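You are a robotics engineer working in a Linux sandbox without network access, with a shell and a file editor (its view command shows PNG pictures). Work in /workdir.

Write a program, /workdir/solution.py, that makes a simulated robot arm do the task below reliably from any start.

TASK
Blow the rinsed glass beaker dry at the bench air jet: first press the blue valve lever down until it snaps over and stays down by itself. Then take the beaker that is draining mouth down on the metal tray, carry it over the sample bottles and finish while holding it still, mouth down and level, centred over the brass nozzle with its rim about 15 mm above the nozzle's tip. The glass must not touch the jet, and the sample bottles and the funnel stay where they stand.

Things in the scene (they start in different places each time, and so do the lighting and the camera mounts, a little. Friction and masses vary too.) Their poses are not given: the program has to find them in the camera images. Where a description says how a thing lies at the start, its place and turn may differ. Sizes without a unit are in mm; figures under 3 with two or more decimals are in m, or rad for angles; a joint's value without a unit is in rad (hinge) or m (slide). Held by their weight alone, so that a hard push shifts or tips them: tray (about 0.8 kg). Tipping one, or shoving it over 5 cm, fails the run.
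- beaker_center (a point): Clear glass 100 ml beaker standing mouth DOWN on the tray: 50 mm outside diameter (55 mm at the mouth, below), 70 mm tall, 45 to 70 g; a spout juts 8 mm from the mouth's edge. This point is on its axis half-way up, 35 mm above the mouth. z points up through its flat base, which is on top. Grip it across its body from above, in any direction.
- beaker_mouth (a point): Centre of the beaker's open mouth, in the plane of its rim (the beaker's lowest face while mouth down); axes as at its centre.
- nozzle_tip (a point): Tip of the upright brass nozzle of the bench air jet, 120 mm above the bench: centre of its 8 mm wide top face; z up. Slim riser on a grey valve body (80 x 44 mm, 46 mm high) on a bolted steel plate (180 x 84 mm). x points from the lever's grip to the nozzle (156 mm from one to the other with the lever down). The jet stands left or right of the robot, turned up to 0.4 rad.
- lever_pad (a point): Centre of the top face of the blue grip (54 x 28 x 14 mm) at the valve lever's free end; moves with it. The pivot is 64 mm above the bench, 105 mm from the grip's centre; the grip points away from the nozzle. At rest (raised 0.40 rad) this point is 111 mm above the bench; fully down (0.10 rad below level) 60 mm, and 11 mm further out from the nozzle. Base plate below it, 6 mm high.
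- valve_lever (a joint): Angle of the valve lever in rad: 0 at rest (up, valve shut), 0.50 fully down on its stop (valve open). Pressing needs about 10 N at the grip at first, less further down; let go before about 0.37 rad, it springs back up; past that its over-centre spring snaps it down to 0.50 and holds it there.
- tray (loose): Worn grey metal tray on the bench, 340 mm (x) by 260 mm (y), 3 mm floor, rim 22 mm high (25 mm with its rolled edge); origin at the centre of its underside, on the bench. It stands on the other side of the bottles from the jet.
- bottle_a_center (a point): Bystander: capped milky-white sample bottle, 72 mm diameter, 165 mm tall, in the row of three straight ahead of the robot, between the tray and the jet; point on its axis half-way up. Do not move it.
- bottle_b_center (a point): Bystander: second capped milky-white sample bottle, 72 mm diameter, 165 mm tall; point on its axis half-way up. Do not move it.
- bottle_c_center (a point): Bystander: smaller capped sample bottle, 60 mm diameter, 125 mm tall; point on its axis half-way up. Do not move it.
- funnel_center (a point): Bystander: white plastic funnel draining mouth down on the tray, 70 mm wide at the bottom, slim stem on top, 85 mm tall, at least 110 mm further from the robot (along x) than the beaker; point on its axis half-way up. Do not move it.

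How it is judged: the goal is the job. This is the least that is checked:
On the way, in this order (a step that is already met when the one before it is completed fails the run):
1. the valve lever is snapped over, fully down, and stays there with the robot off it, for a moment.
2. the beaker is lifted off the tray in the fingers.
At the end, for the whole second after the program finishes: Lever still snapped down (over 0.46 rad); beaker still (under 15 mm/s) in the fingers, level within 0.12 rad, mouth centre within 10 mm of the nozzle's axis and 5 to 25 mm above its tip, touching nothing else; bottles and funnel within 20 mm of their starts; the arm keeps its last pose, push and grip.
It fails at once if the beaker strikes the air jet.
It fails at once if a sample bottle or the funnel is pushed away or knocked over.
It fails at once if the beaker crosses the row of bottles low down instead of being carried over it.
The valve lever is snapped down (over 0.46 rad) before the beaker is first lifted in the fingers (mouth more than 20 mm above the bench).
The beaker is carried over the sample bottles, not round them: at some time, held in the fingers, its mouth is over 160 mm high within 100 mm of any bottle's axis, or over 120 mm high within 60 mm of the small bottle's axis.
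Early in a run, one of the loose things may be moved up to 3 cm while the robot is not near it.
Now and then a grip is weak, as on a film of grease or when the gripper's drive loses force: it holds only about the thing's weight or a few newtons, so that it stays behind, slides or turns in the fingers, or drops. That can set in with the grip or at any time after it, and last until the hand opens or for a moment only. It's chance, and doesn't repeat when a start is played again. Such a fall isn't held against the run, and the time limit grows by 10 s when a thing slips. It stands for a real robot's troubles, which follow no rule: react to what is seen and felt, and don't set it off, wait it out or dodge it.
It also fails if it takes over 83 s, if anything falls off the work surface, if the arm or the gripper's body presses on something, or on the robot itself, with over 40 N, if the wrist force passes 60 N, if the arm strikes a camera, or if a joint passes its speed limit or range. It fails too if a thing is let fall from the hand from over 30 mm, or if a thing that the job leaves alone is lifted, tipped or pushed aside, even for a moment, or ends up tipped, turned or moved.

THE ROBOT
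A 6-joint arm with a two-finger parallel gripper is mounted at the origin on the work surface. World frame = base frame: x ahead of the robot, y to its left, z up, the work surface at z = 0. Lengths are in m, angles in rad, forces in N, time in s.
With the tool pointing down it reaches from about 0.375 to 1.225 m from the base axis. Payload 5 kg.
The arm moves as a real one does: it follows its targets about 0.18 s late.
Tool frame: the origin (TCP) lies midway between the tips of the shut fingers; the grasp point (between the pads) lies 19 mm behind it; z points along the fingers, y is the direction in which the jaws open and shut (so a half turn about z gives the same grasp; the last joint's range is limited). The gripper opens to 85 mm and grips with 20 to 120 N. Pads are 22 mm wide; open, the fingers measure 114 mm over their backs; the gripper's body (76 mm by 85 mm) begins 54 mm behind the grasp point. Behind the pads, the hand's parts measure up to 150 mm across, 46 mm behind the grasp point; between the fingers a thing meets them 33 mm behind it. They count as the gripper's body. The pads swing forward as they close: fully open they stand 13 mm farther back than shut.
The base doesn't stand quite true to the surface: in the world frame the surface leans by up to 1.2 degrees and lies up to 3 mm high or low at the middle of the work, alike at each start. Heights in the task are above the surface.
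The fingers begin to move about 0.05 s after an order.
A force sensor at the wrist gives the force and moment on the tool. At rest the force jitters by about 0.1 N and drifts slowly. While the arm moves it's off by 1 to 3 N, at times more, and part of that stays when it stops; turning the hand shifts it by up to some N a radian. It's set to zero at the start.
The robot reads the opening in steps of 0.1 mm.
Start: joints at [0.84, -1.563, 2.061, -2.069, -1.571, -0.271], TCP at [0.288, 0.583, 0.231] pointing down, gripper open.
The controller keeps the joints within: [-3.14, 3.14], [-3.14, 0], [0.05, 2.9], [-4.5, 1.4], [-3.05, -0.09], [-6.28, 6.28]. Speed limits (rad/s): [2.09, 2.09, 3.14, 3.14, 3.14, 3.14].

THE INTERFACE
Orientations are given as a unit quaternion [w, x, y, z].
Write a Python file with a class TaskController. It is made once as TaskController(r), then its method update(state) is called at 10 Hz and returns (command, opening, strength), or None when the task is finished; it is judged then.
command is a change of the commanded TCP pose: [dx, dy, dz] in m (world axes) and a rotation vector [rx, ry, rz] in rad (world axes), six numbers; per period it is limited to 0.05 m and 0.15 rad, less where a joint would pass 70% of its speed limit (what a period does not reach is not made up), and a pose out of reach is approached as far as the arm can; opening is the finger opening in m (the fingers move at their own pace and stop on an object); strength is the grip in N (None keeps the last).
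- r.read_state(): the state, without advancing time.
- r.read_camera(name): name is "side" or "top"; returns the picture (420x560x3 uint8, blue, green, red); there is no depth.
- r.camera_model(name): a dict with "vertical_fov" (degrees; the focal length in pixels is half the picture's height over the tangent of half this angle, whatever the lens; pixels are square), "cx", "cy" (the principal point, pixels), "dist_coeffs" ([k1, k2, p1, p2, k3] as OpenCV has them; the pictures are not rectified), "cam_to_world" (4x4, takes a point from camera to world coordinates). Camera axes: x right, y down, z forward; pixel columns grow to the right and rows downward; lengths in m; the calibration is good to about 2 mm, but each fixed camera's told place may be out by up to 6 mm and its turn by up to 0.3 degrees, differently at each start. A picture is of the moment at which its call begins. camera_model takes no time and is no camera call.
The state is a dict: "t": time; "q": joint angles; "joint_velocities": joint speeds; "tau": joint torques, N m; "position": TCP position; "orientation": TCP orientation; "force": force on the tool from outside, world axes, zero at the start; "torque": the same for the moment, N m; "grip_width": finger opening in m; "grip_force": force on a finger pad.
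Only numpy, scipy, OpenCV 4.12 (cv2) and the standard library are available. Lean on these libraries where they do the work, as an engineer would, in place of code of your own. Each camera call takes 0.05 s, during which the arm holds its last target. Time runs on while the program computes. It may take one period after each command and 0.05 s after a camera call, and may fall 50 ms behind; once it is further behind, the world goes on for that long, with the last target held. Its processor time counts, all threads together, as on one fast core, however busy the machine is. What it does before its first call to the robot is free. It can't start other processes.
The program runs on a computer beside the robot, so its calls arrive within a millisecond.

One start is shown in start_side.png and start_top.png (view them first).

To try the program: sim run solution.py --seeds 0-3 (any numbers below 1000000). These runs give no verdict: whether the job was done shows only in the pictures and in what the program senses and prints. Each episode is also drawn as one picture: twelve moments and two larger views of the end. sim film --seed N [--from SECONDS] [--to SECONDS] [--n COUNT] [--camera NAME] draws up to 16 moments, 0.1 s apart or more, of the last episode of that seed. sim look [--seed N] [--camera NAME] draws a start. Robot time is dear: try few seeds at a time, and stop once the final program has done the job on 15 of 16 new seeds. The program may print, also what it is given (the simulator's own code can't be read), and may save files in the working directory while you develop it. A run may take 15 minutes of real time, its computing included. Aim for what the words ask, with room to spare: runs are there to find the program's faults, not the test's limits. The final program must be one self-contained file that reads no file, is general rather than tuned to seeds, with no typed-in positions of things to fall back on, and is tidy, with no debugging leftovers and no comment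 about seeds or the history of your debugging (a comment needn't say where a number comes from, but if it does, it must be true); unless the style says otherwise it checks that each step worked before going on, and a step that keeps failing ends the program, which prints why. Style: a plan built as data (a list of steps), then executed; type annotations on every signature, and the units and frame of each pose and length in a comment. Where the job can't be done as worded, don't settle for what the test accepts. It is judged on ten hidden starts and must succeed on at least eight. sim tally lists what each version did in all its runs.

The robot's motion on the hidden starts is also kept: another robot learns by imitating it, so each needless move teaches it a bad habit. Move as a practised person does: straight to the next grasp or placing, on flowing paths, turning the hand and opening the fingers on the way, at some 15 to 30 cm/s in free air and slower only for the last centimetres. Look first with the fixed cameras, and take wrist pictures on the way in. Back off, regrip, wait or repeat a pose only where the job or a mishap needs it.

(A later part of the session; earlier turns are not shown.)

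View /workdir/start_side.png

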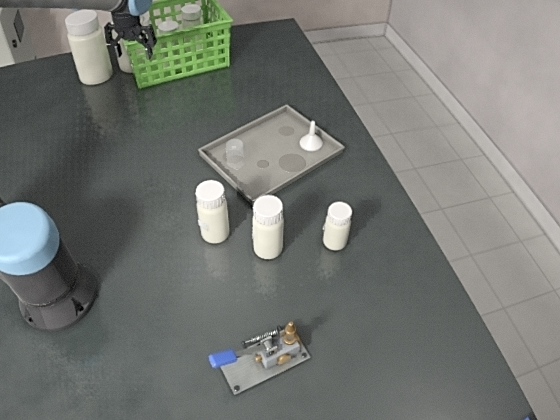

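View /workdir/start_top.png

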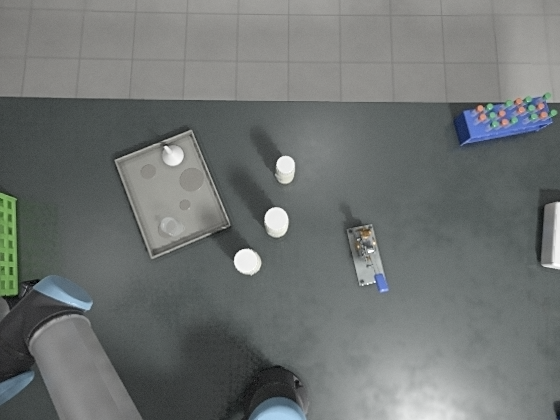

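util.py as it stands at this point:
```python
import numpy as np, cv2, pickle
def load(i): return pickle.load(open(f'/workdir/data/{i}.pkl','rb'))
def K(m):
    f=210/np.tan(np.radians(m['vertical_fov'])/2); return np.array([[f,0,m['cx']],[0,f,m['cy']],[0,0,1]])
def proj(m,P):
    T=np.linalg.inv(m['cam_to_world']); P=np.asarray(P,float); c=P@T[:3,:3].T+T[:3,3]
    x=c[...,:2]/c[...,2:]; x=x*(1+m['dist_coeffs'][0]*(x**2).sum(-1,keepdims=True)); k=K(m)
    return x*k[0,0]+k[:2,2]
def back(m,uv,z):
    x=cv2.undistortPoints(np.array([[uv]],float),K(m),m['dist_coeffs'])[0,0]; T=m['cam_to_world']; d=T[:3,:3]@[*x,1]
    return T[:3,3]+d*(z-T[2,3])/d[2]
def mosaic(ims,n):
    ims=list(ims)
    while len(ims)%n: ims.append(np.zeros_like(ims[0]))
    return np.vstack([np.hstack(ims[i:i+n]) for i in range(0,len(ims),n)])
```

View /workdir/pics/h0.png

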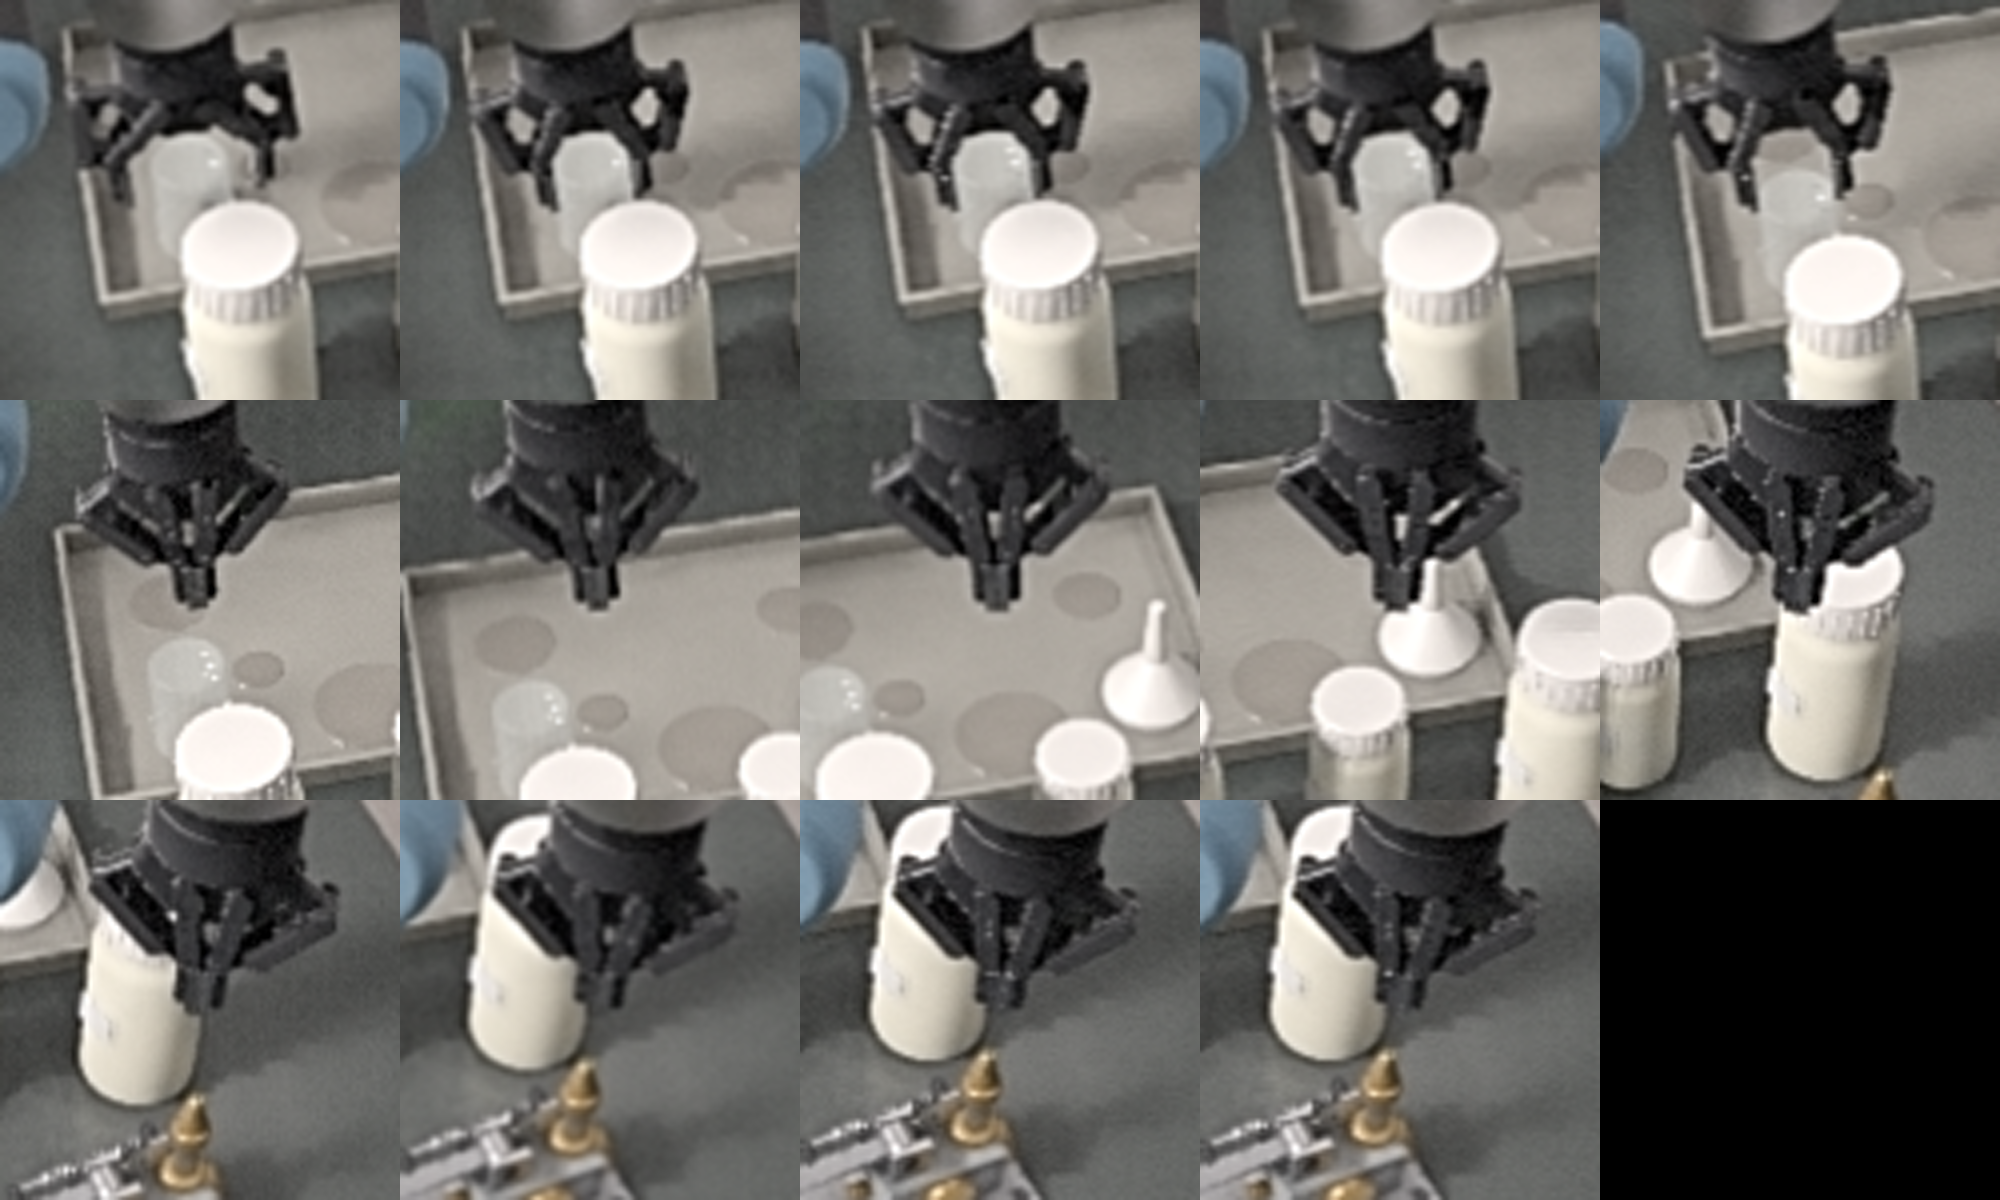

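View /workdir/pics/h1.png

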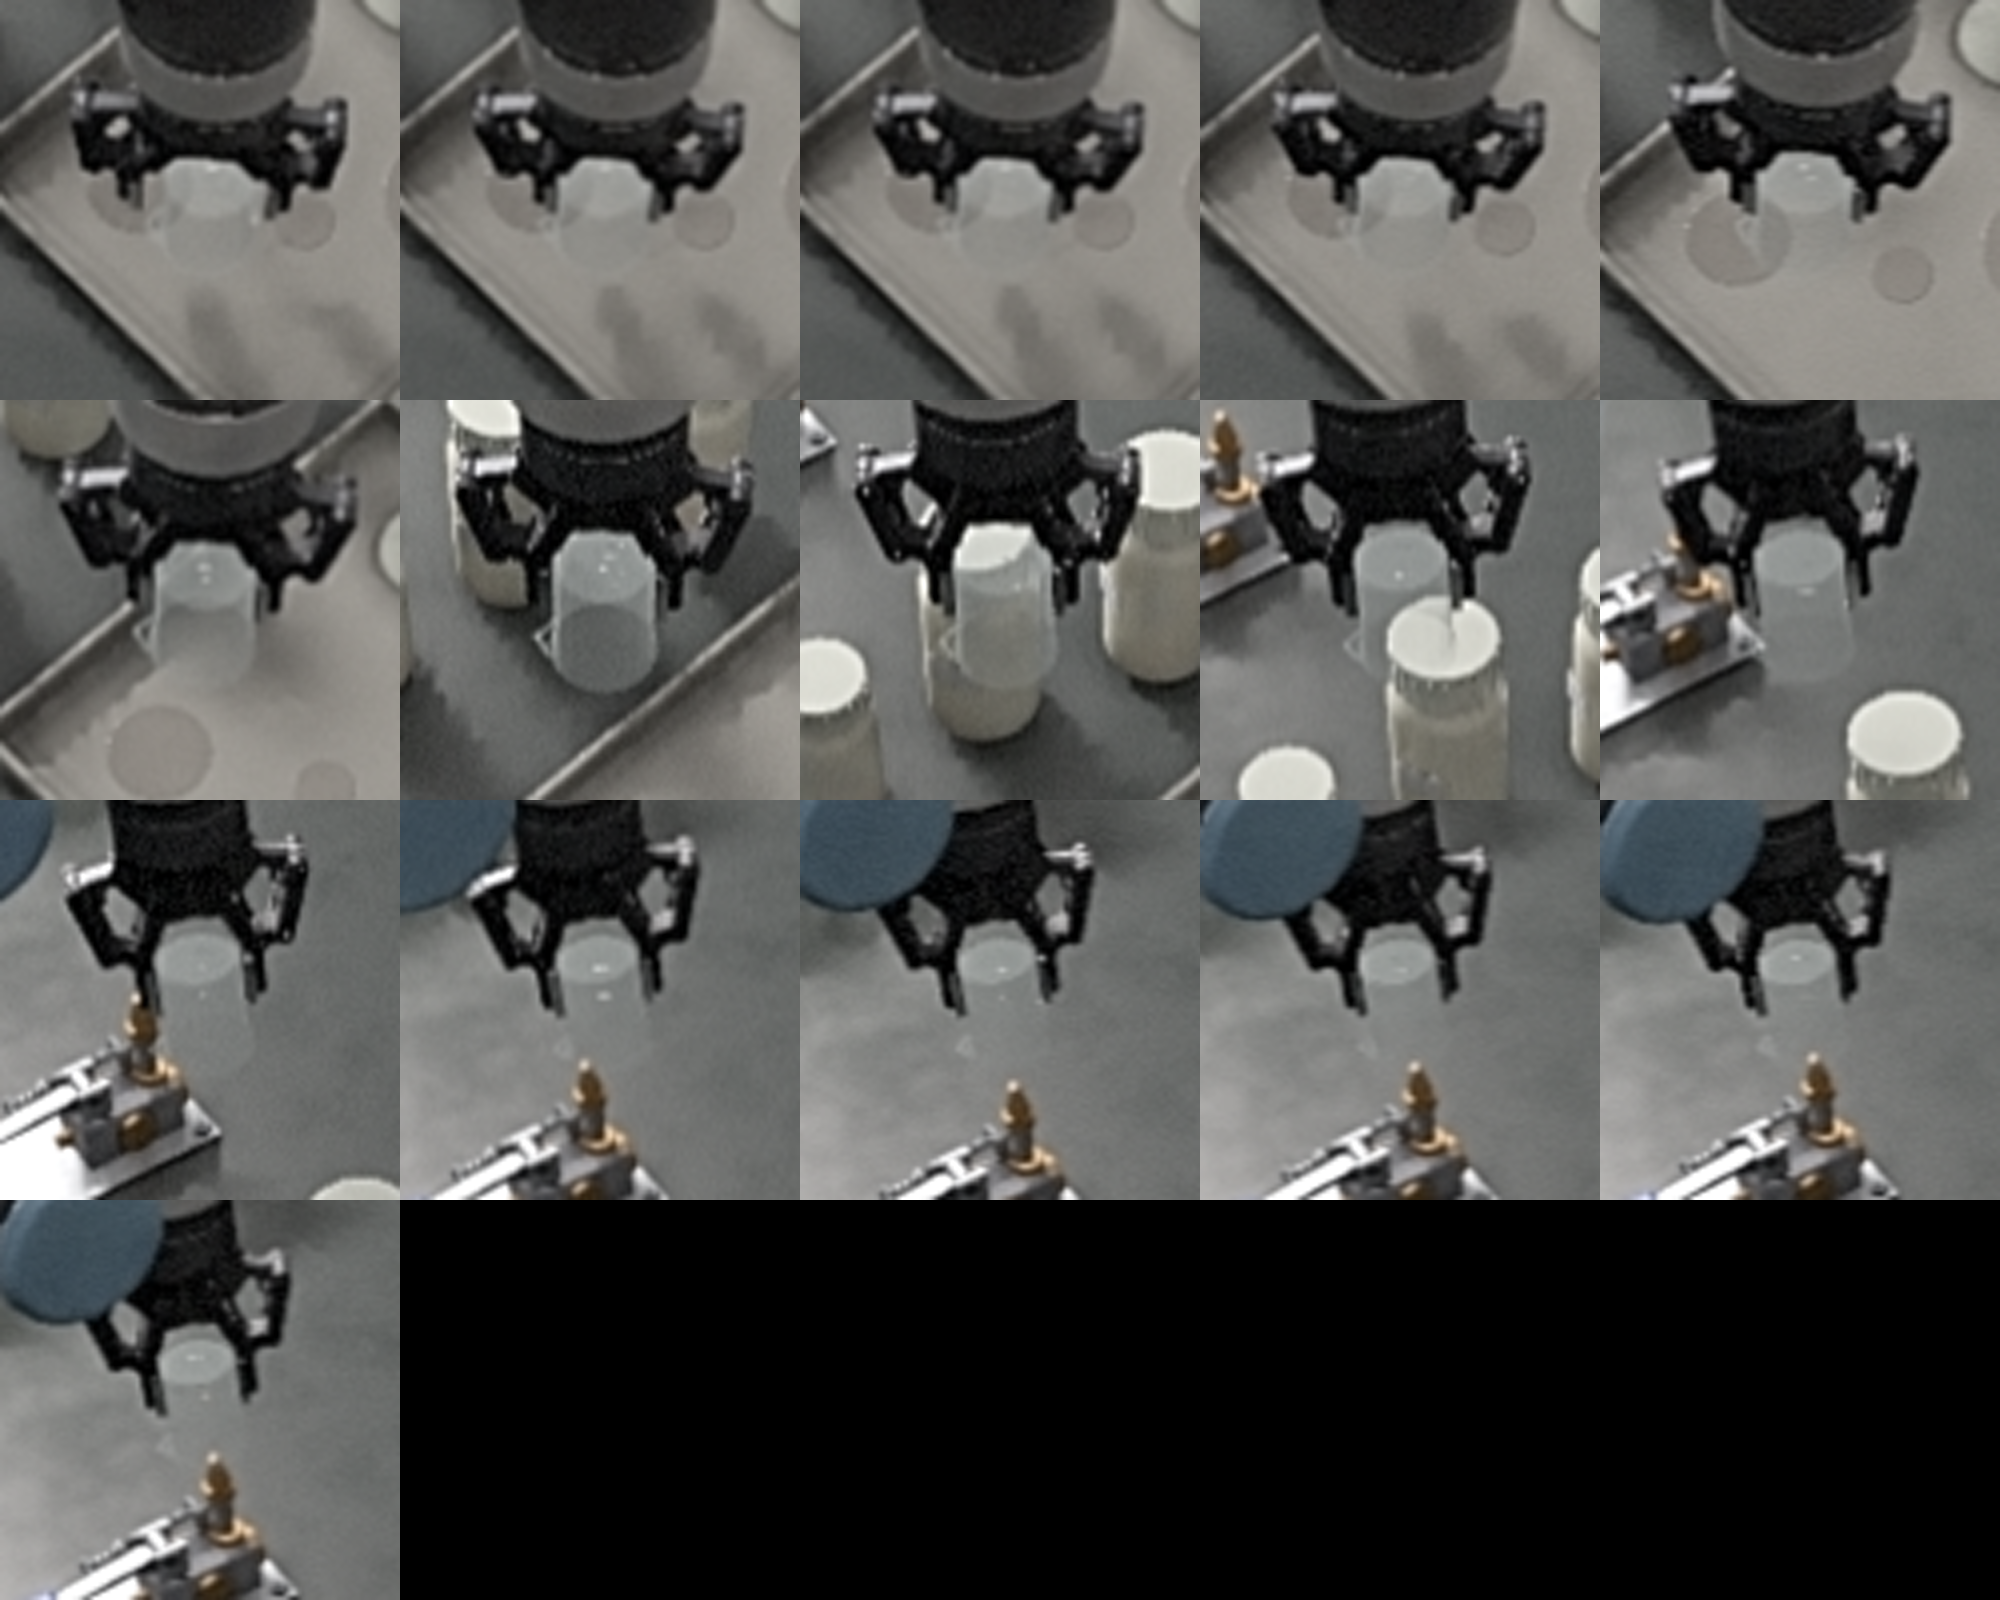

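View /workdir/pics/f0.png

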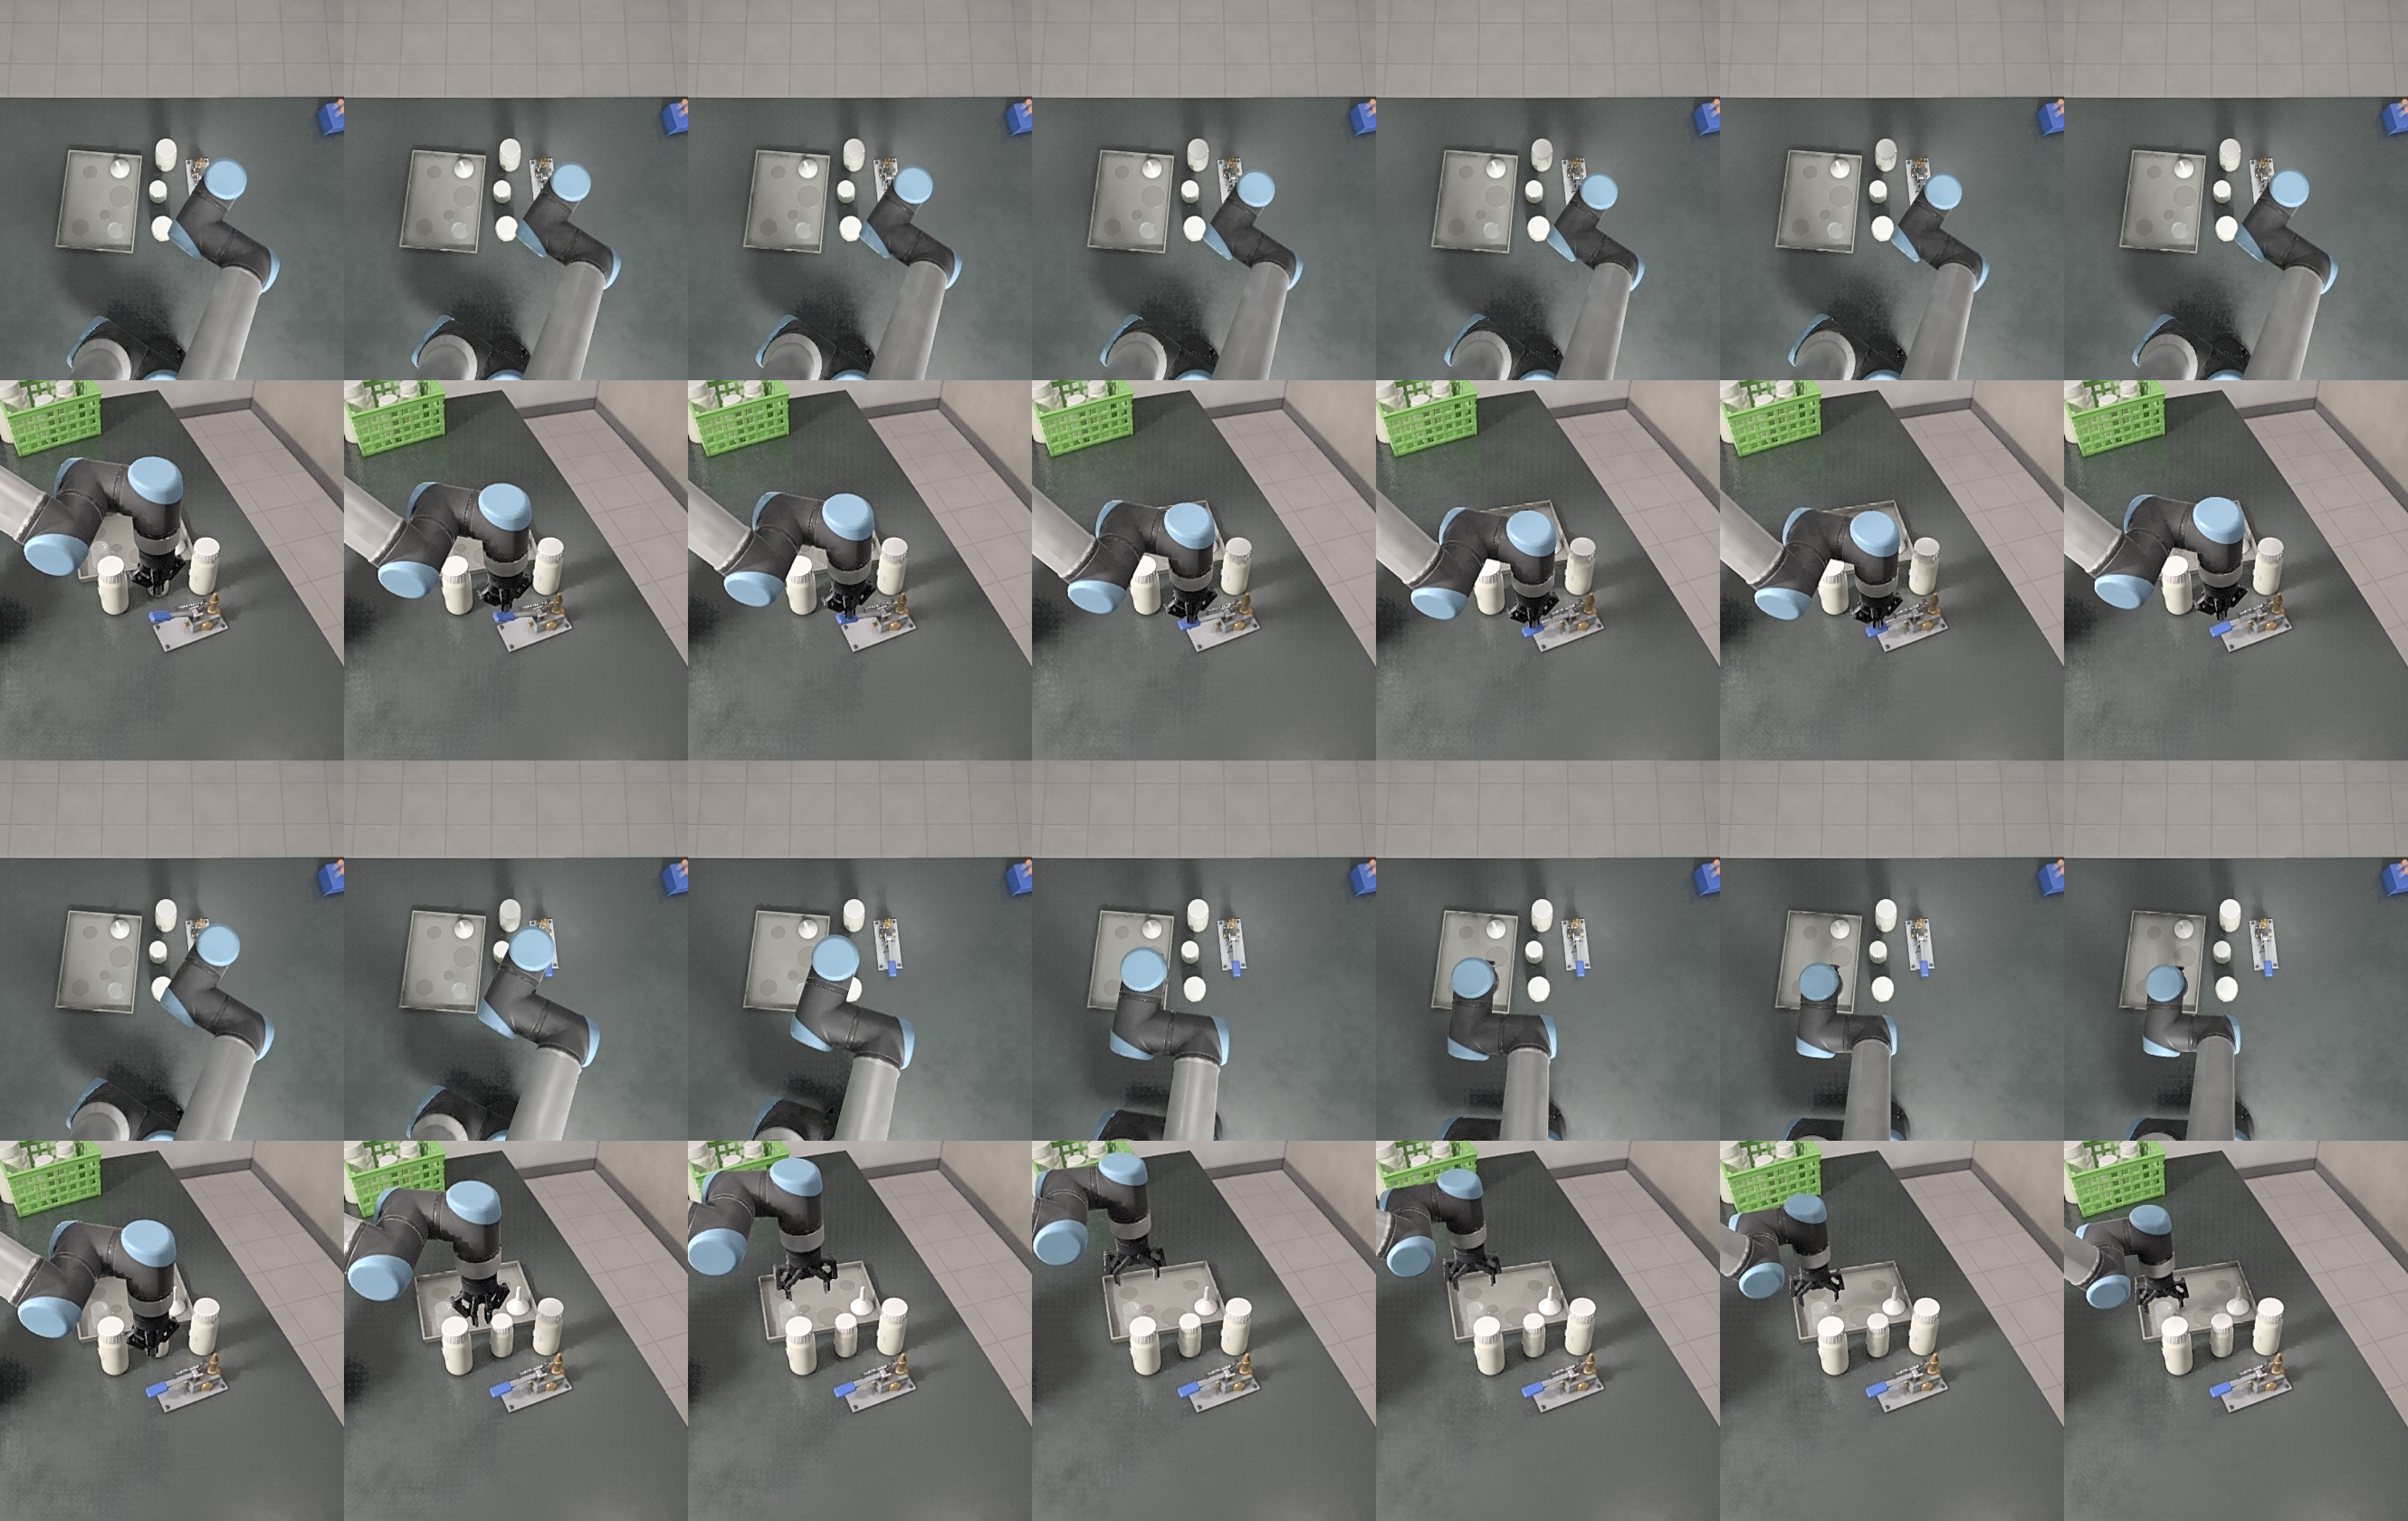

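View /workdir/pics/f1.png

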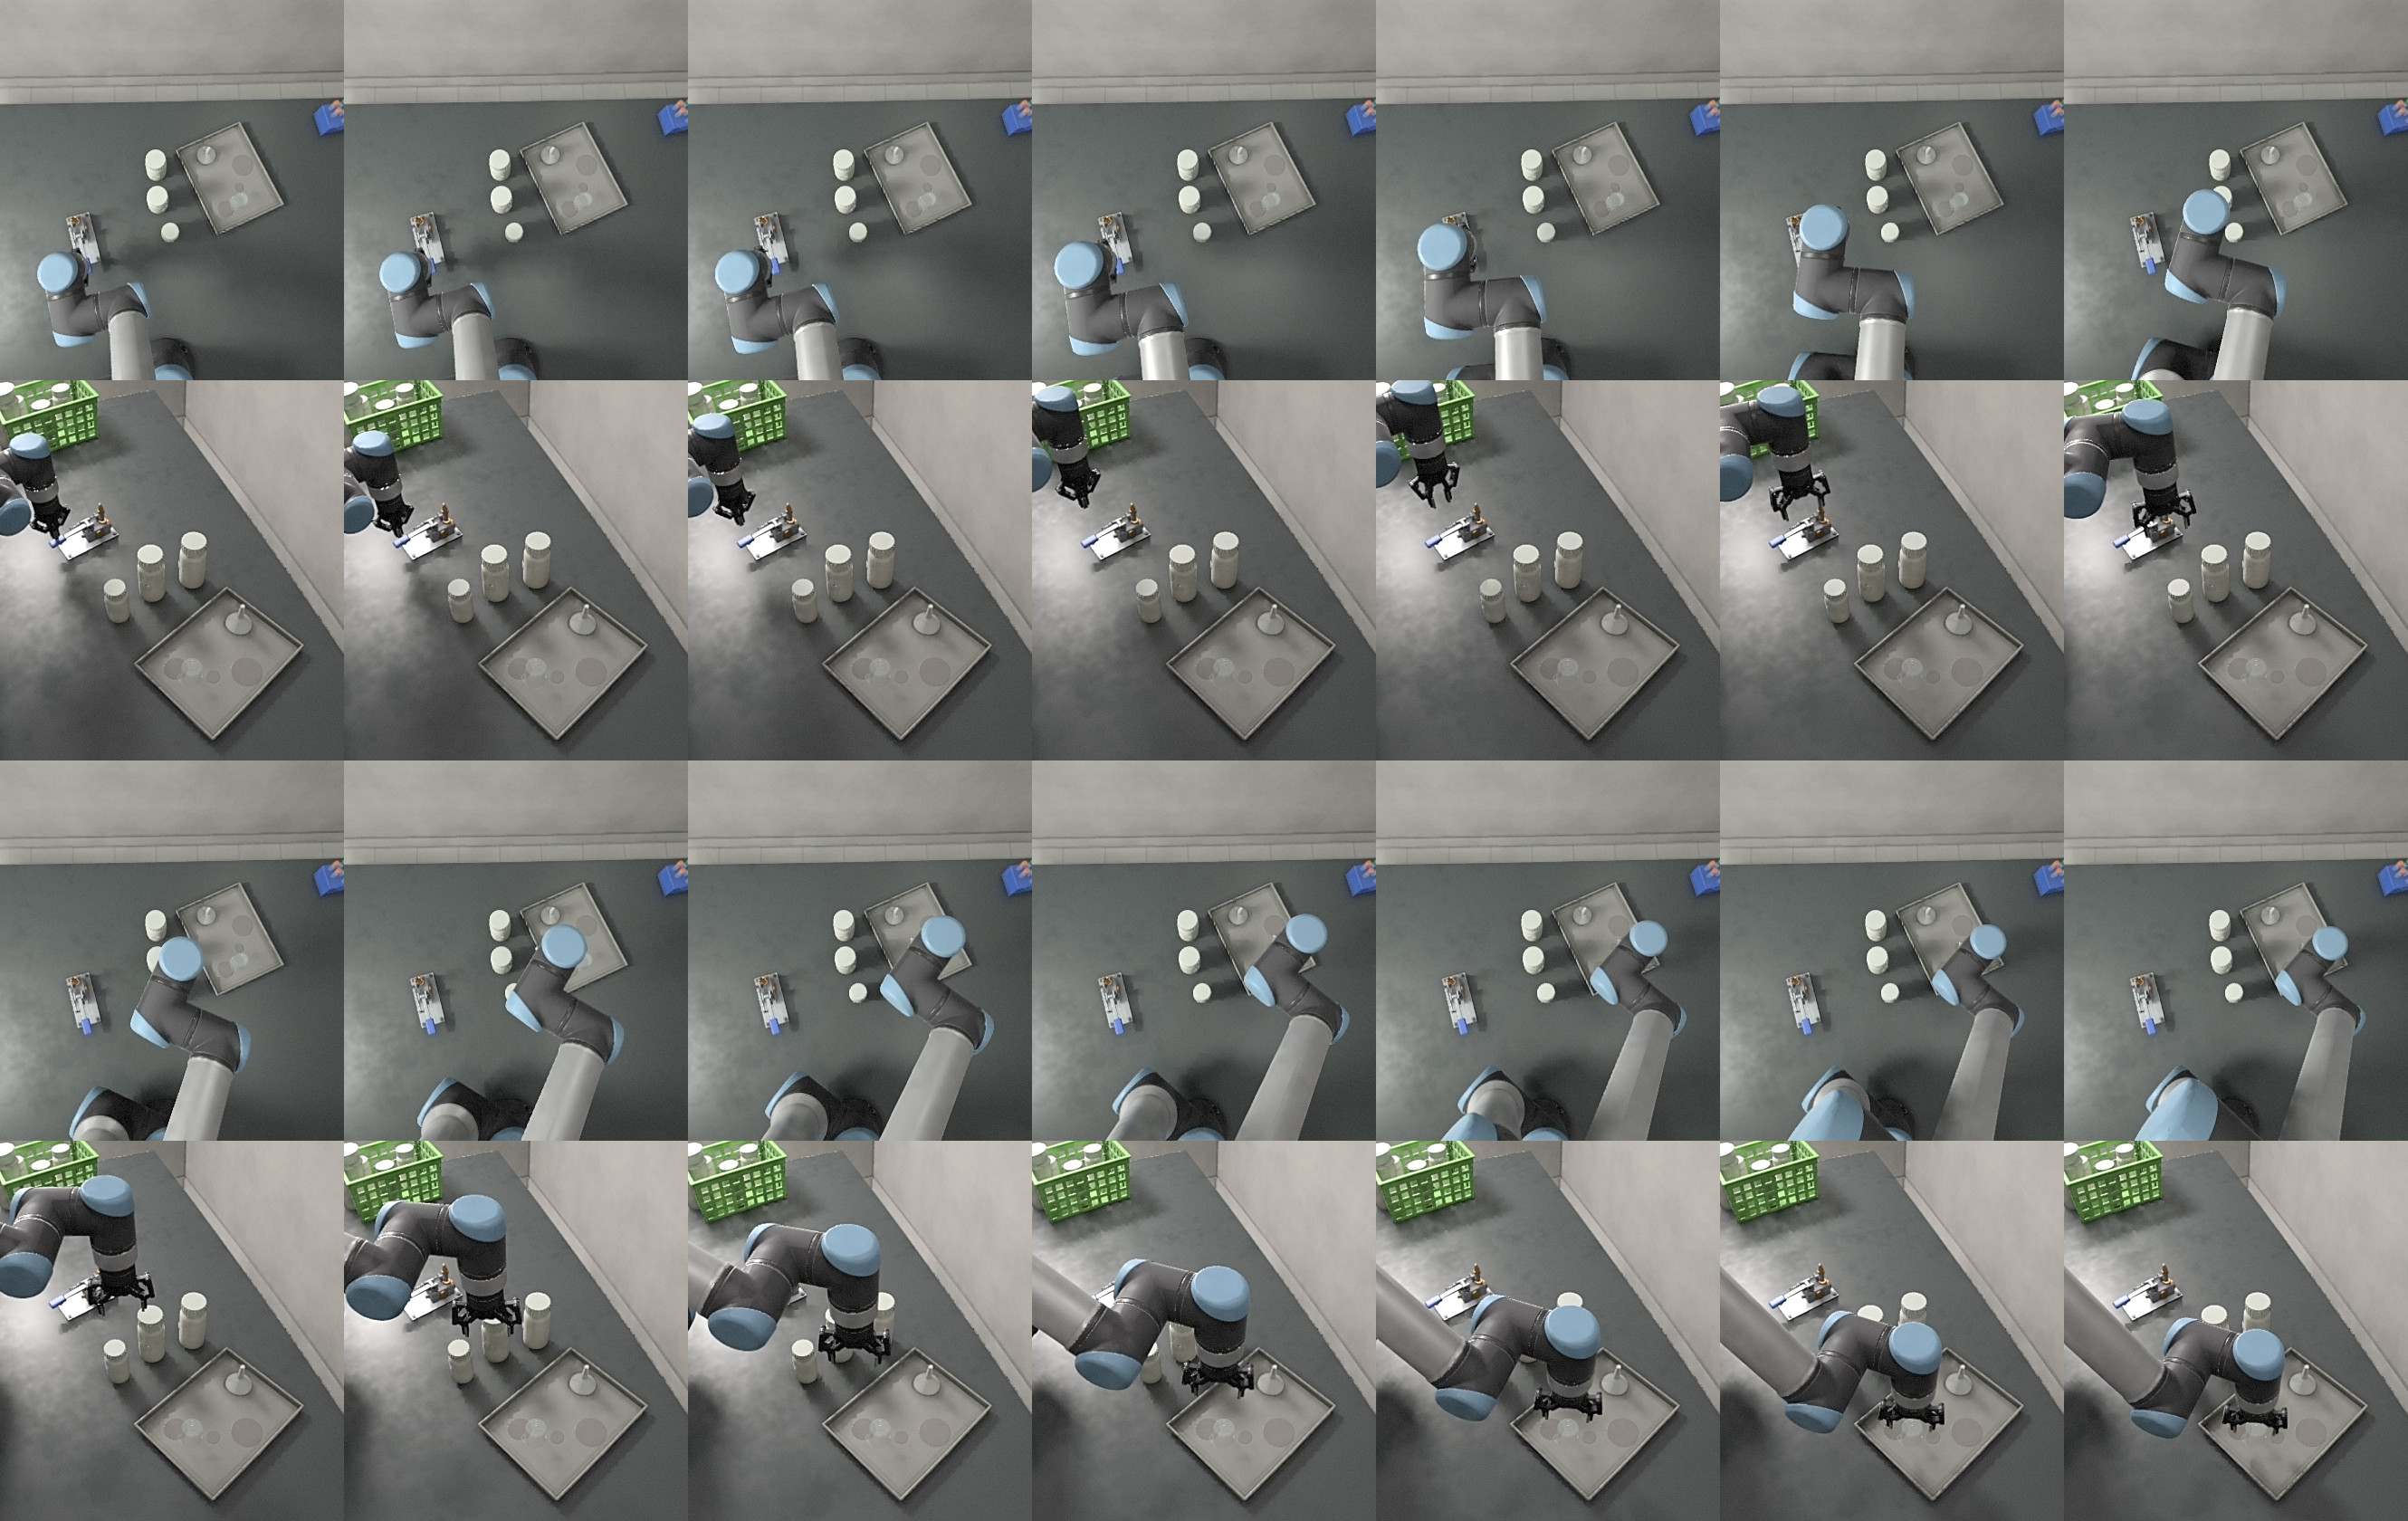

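```bash
cd /workdir; cat > cap.py <<'E'
import sys,pickle,base as S, glob
from util import *
from scipy import optimize
np.set_printoptions(precision=2,suppress=True,linewidth=200)
fr=[]
for k,n in enumerate(['381443','364189']):
    d=pickle.load(open(f'data/r{n}.pkl','rb')); L=d['log']; T=np.array([e['st']['t'] for e in L]); P=np.array([e['st']['position'] for e in L])
    for j,e in enumerate(L):
        if np.abs(e['st']['joint_velocities']).max()>.2 or e['st']['t']<2: continue
        for c in('side','top'):
            if c in e:
                t=T[j]+(.05 if c=='top' else 0); p=np.array([np.interp(t,T,P[:,a]) for a in range(3)])
                fr.append((k,c,S.View(e[c],d['model'][c]),(p-S.BENCH_ORIGIN)@S.BENCH_AXES,e['st']['q'][0],e[c]))
print(len(fr))
a=np.linspace(0,2*np.pi,36,endpoint=False)
def cap(x,q):
    h,r,dr,bev,sk,sl=x; c=np.c_[np.cos(a+q),np.sin(a+q)]
    return np.vstack([np.c_[c*(r-dr),h+0*a],np.c_[c*r,h-bev+0*a],np.c_[c*r,h-sk-sl*np.cos(a)]])@S.BENCH_AXES
def res(x):
    R=[]
    for k,c,v,p,q,_ in fr:
        sh=x[6:].reshape(2,2,3)[k,int(c=='top')]; pts,n=v.outline(cap(x[:6],q)+p+sh); u=v.project(pts)
        from scipy.ndimage import map_coordinates as mc
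        s=np.arange(-W,W+.01,.5); Q=u[:,None]+n[:,None]*s[:,None]; f=mc(v.blue,[Q[...,1],Q[...,0]],order=1)
        g=np.maximum(-np.diff(f,axis=1),0)**2+1e-9; off=(g*(s[1:]-.25)).sum(1)/g.sum(1); R.append((u+n*off[:,None],n))
    return R
x=np.r_[.335,.047,.005,.005,.025,0,np.zeros(12)]
for it,W in enumerate([20,20,12,12,6,6,6,6,6]):
    R=res(x)
    def f(x):
        o=[]
        for (k,c,v,p,q,_),(u,n) in zip(fr,R):
            w=v.project(cap(x[:6],q)+p+x[6:].reshape(2,2,3)[k,int(c=='top')]); o.append((w@n.T).max(0)-(u*n).sum(1))
        return np.r_[np.concatenate(o),x[6:]/.003*3,(x[2:4]-.005)/.001]
    r=optimize.least_squares(f,x,loss='soft_l1',f_scale=1,x_scale=.001); x=r.x; print(x*1e3,np.median(abs(r.fun)))
ims=[]
for k,c,v,p,q,im in fr[::max(1,len(fr)//20)]:
    sh=cap(x[:6],q)+p+x[6:].reshape(2,2,3)[k,int(c=='top')]; u=v.project(v.outline(sh)[0]); m=u.mean(0)
    im=cv2.resize(cv2.getRectSubPix(im,(80,80),tuple(m)),None,fx=4,fy=4,interpolation=cv2.INTER_CUBIC)
    for w in (u-m+39.5)*4+1.5: cv2.circle(im,tuple(np.round(w).astype(int)),1,(0,0,255),-1)
    ims.append(im)
cv2.imwrite('pics/a.png',mosaic(ims,6))
E
python3 cap.py
```

View /workdir/pics/a.png

```text
33
[335.96  44.71   4.02   7.51  18.04  21.77  -3.37  -0.84   2.42   1.82   1.06   0.62   0.05   0.62  -0.53  -5.46   8.5   -4.19] 0.5301737472324604
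[334.72  45.3    4.07   7.48  21.37  20.6   -3.77   0.39   4.13   2.28   0.85  -0.12   0.13   1.83   0.12  -5.8    8.53  -2.25] 0.47946954550148213
[334.63  45.3    4.04   7.44  21.35  23.14  -3.43   0.82   3.26   2.18   0.59  -0.39  -0.09   0.82   0.23  -5.94   8.87  -1.6 ] 0.43620445300572896
[335.17  45.29   4.02   7.4   22.42  22.43  -3.44   0.87   3.1    2.08   0.67  -0.39  -0.13   0.84   0.17  -6.02   8.94  -1.82] 0.429975685522038
[334.25  45.43   3.4    6.41  22.71  22.38  -3.57   0.67   3.79   2.18   0.5   -1.02  -0.47   0.26   0.8   -5.9    8.83  -2.21] 0.40343692631218175
[334.12  45.49   3.55   6.68  22.21  23.05  -3.56   0.64   3.75   2.24   0.45  -1.01  -0.47   0.21   0.71  -5.85   8.77  -2.19] 0.4054426993981224
[334.21  45.45   3.44   6.48  22.69  22.38  -3.55   0.73   3.81   2.2    0.48  -1.03  -0.47   0.3    0.75  -5.89   8.79  -2.16] 0.39103407319370476
[334.07  45.5    3.6    6.79  22.    23.33  -3.53   0.62   3.74   2.27   0.43  -1.02  -0.43   0.19   0.68  -5.83   8.76  -2.11] 0.4168949427958317
[334.18  45.45   3.48   6.56  22.62  22.47  -3.51   0.71   3.82   2.22   0.46  -1.03  -0.43   0.31   0.72  -5.88   8.79  -2.07] 0.3973522027660863
```

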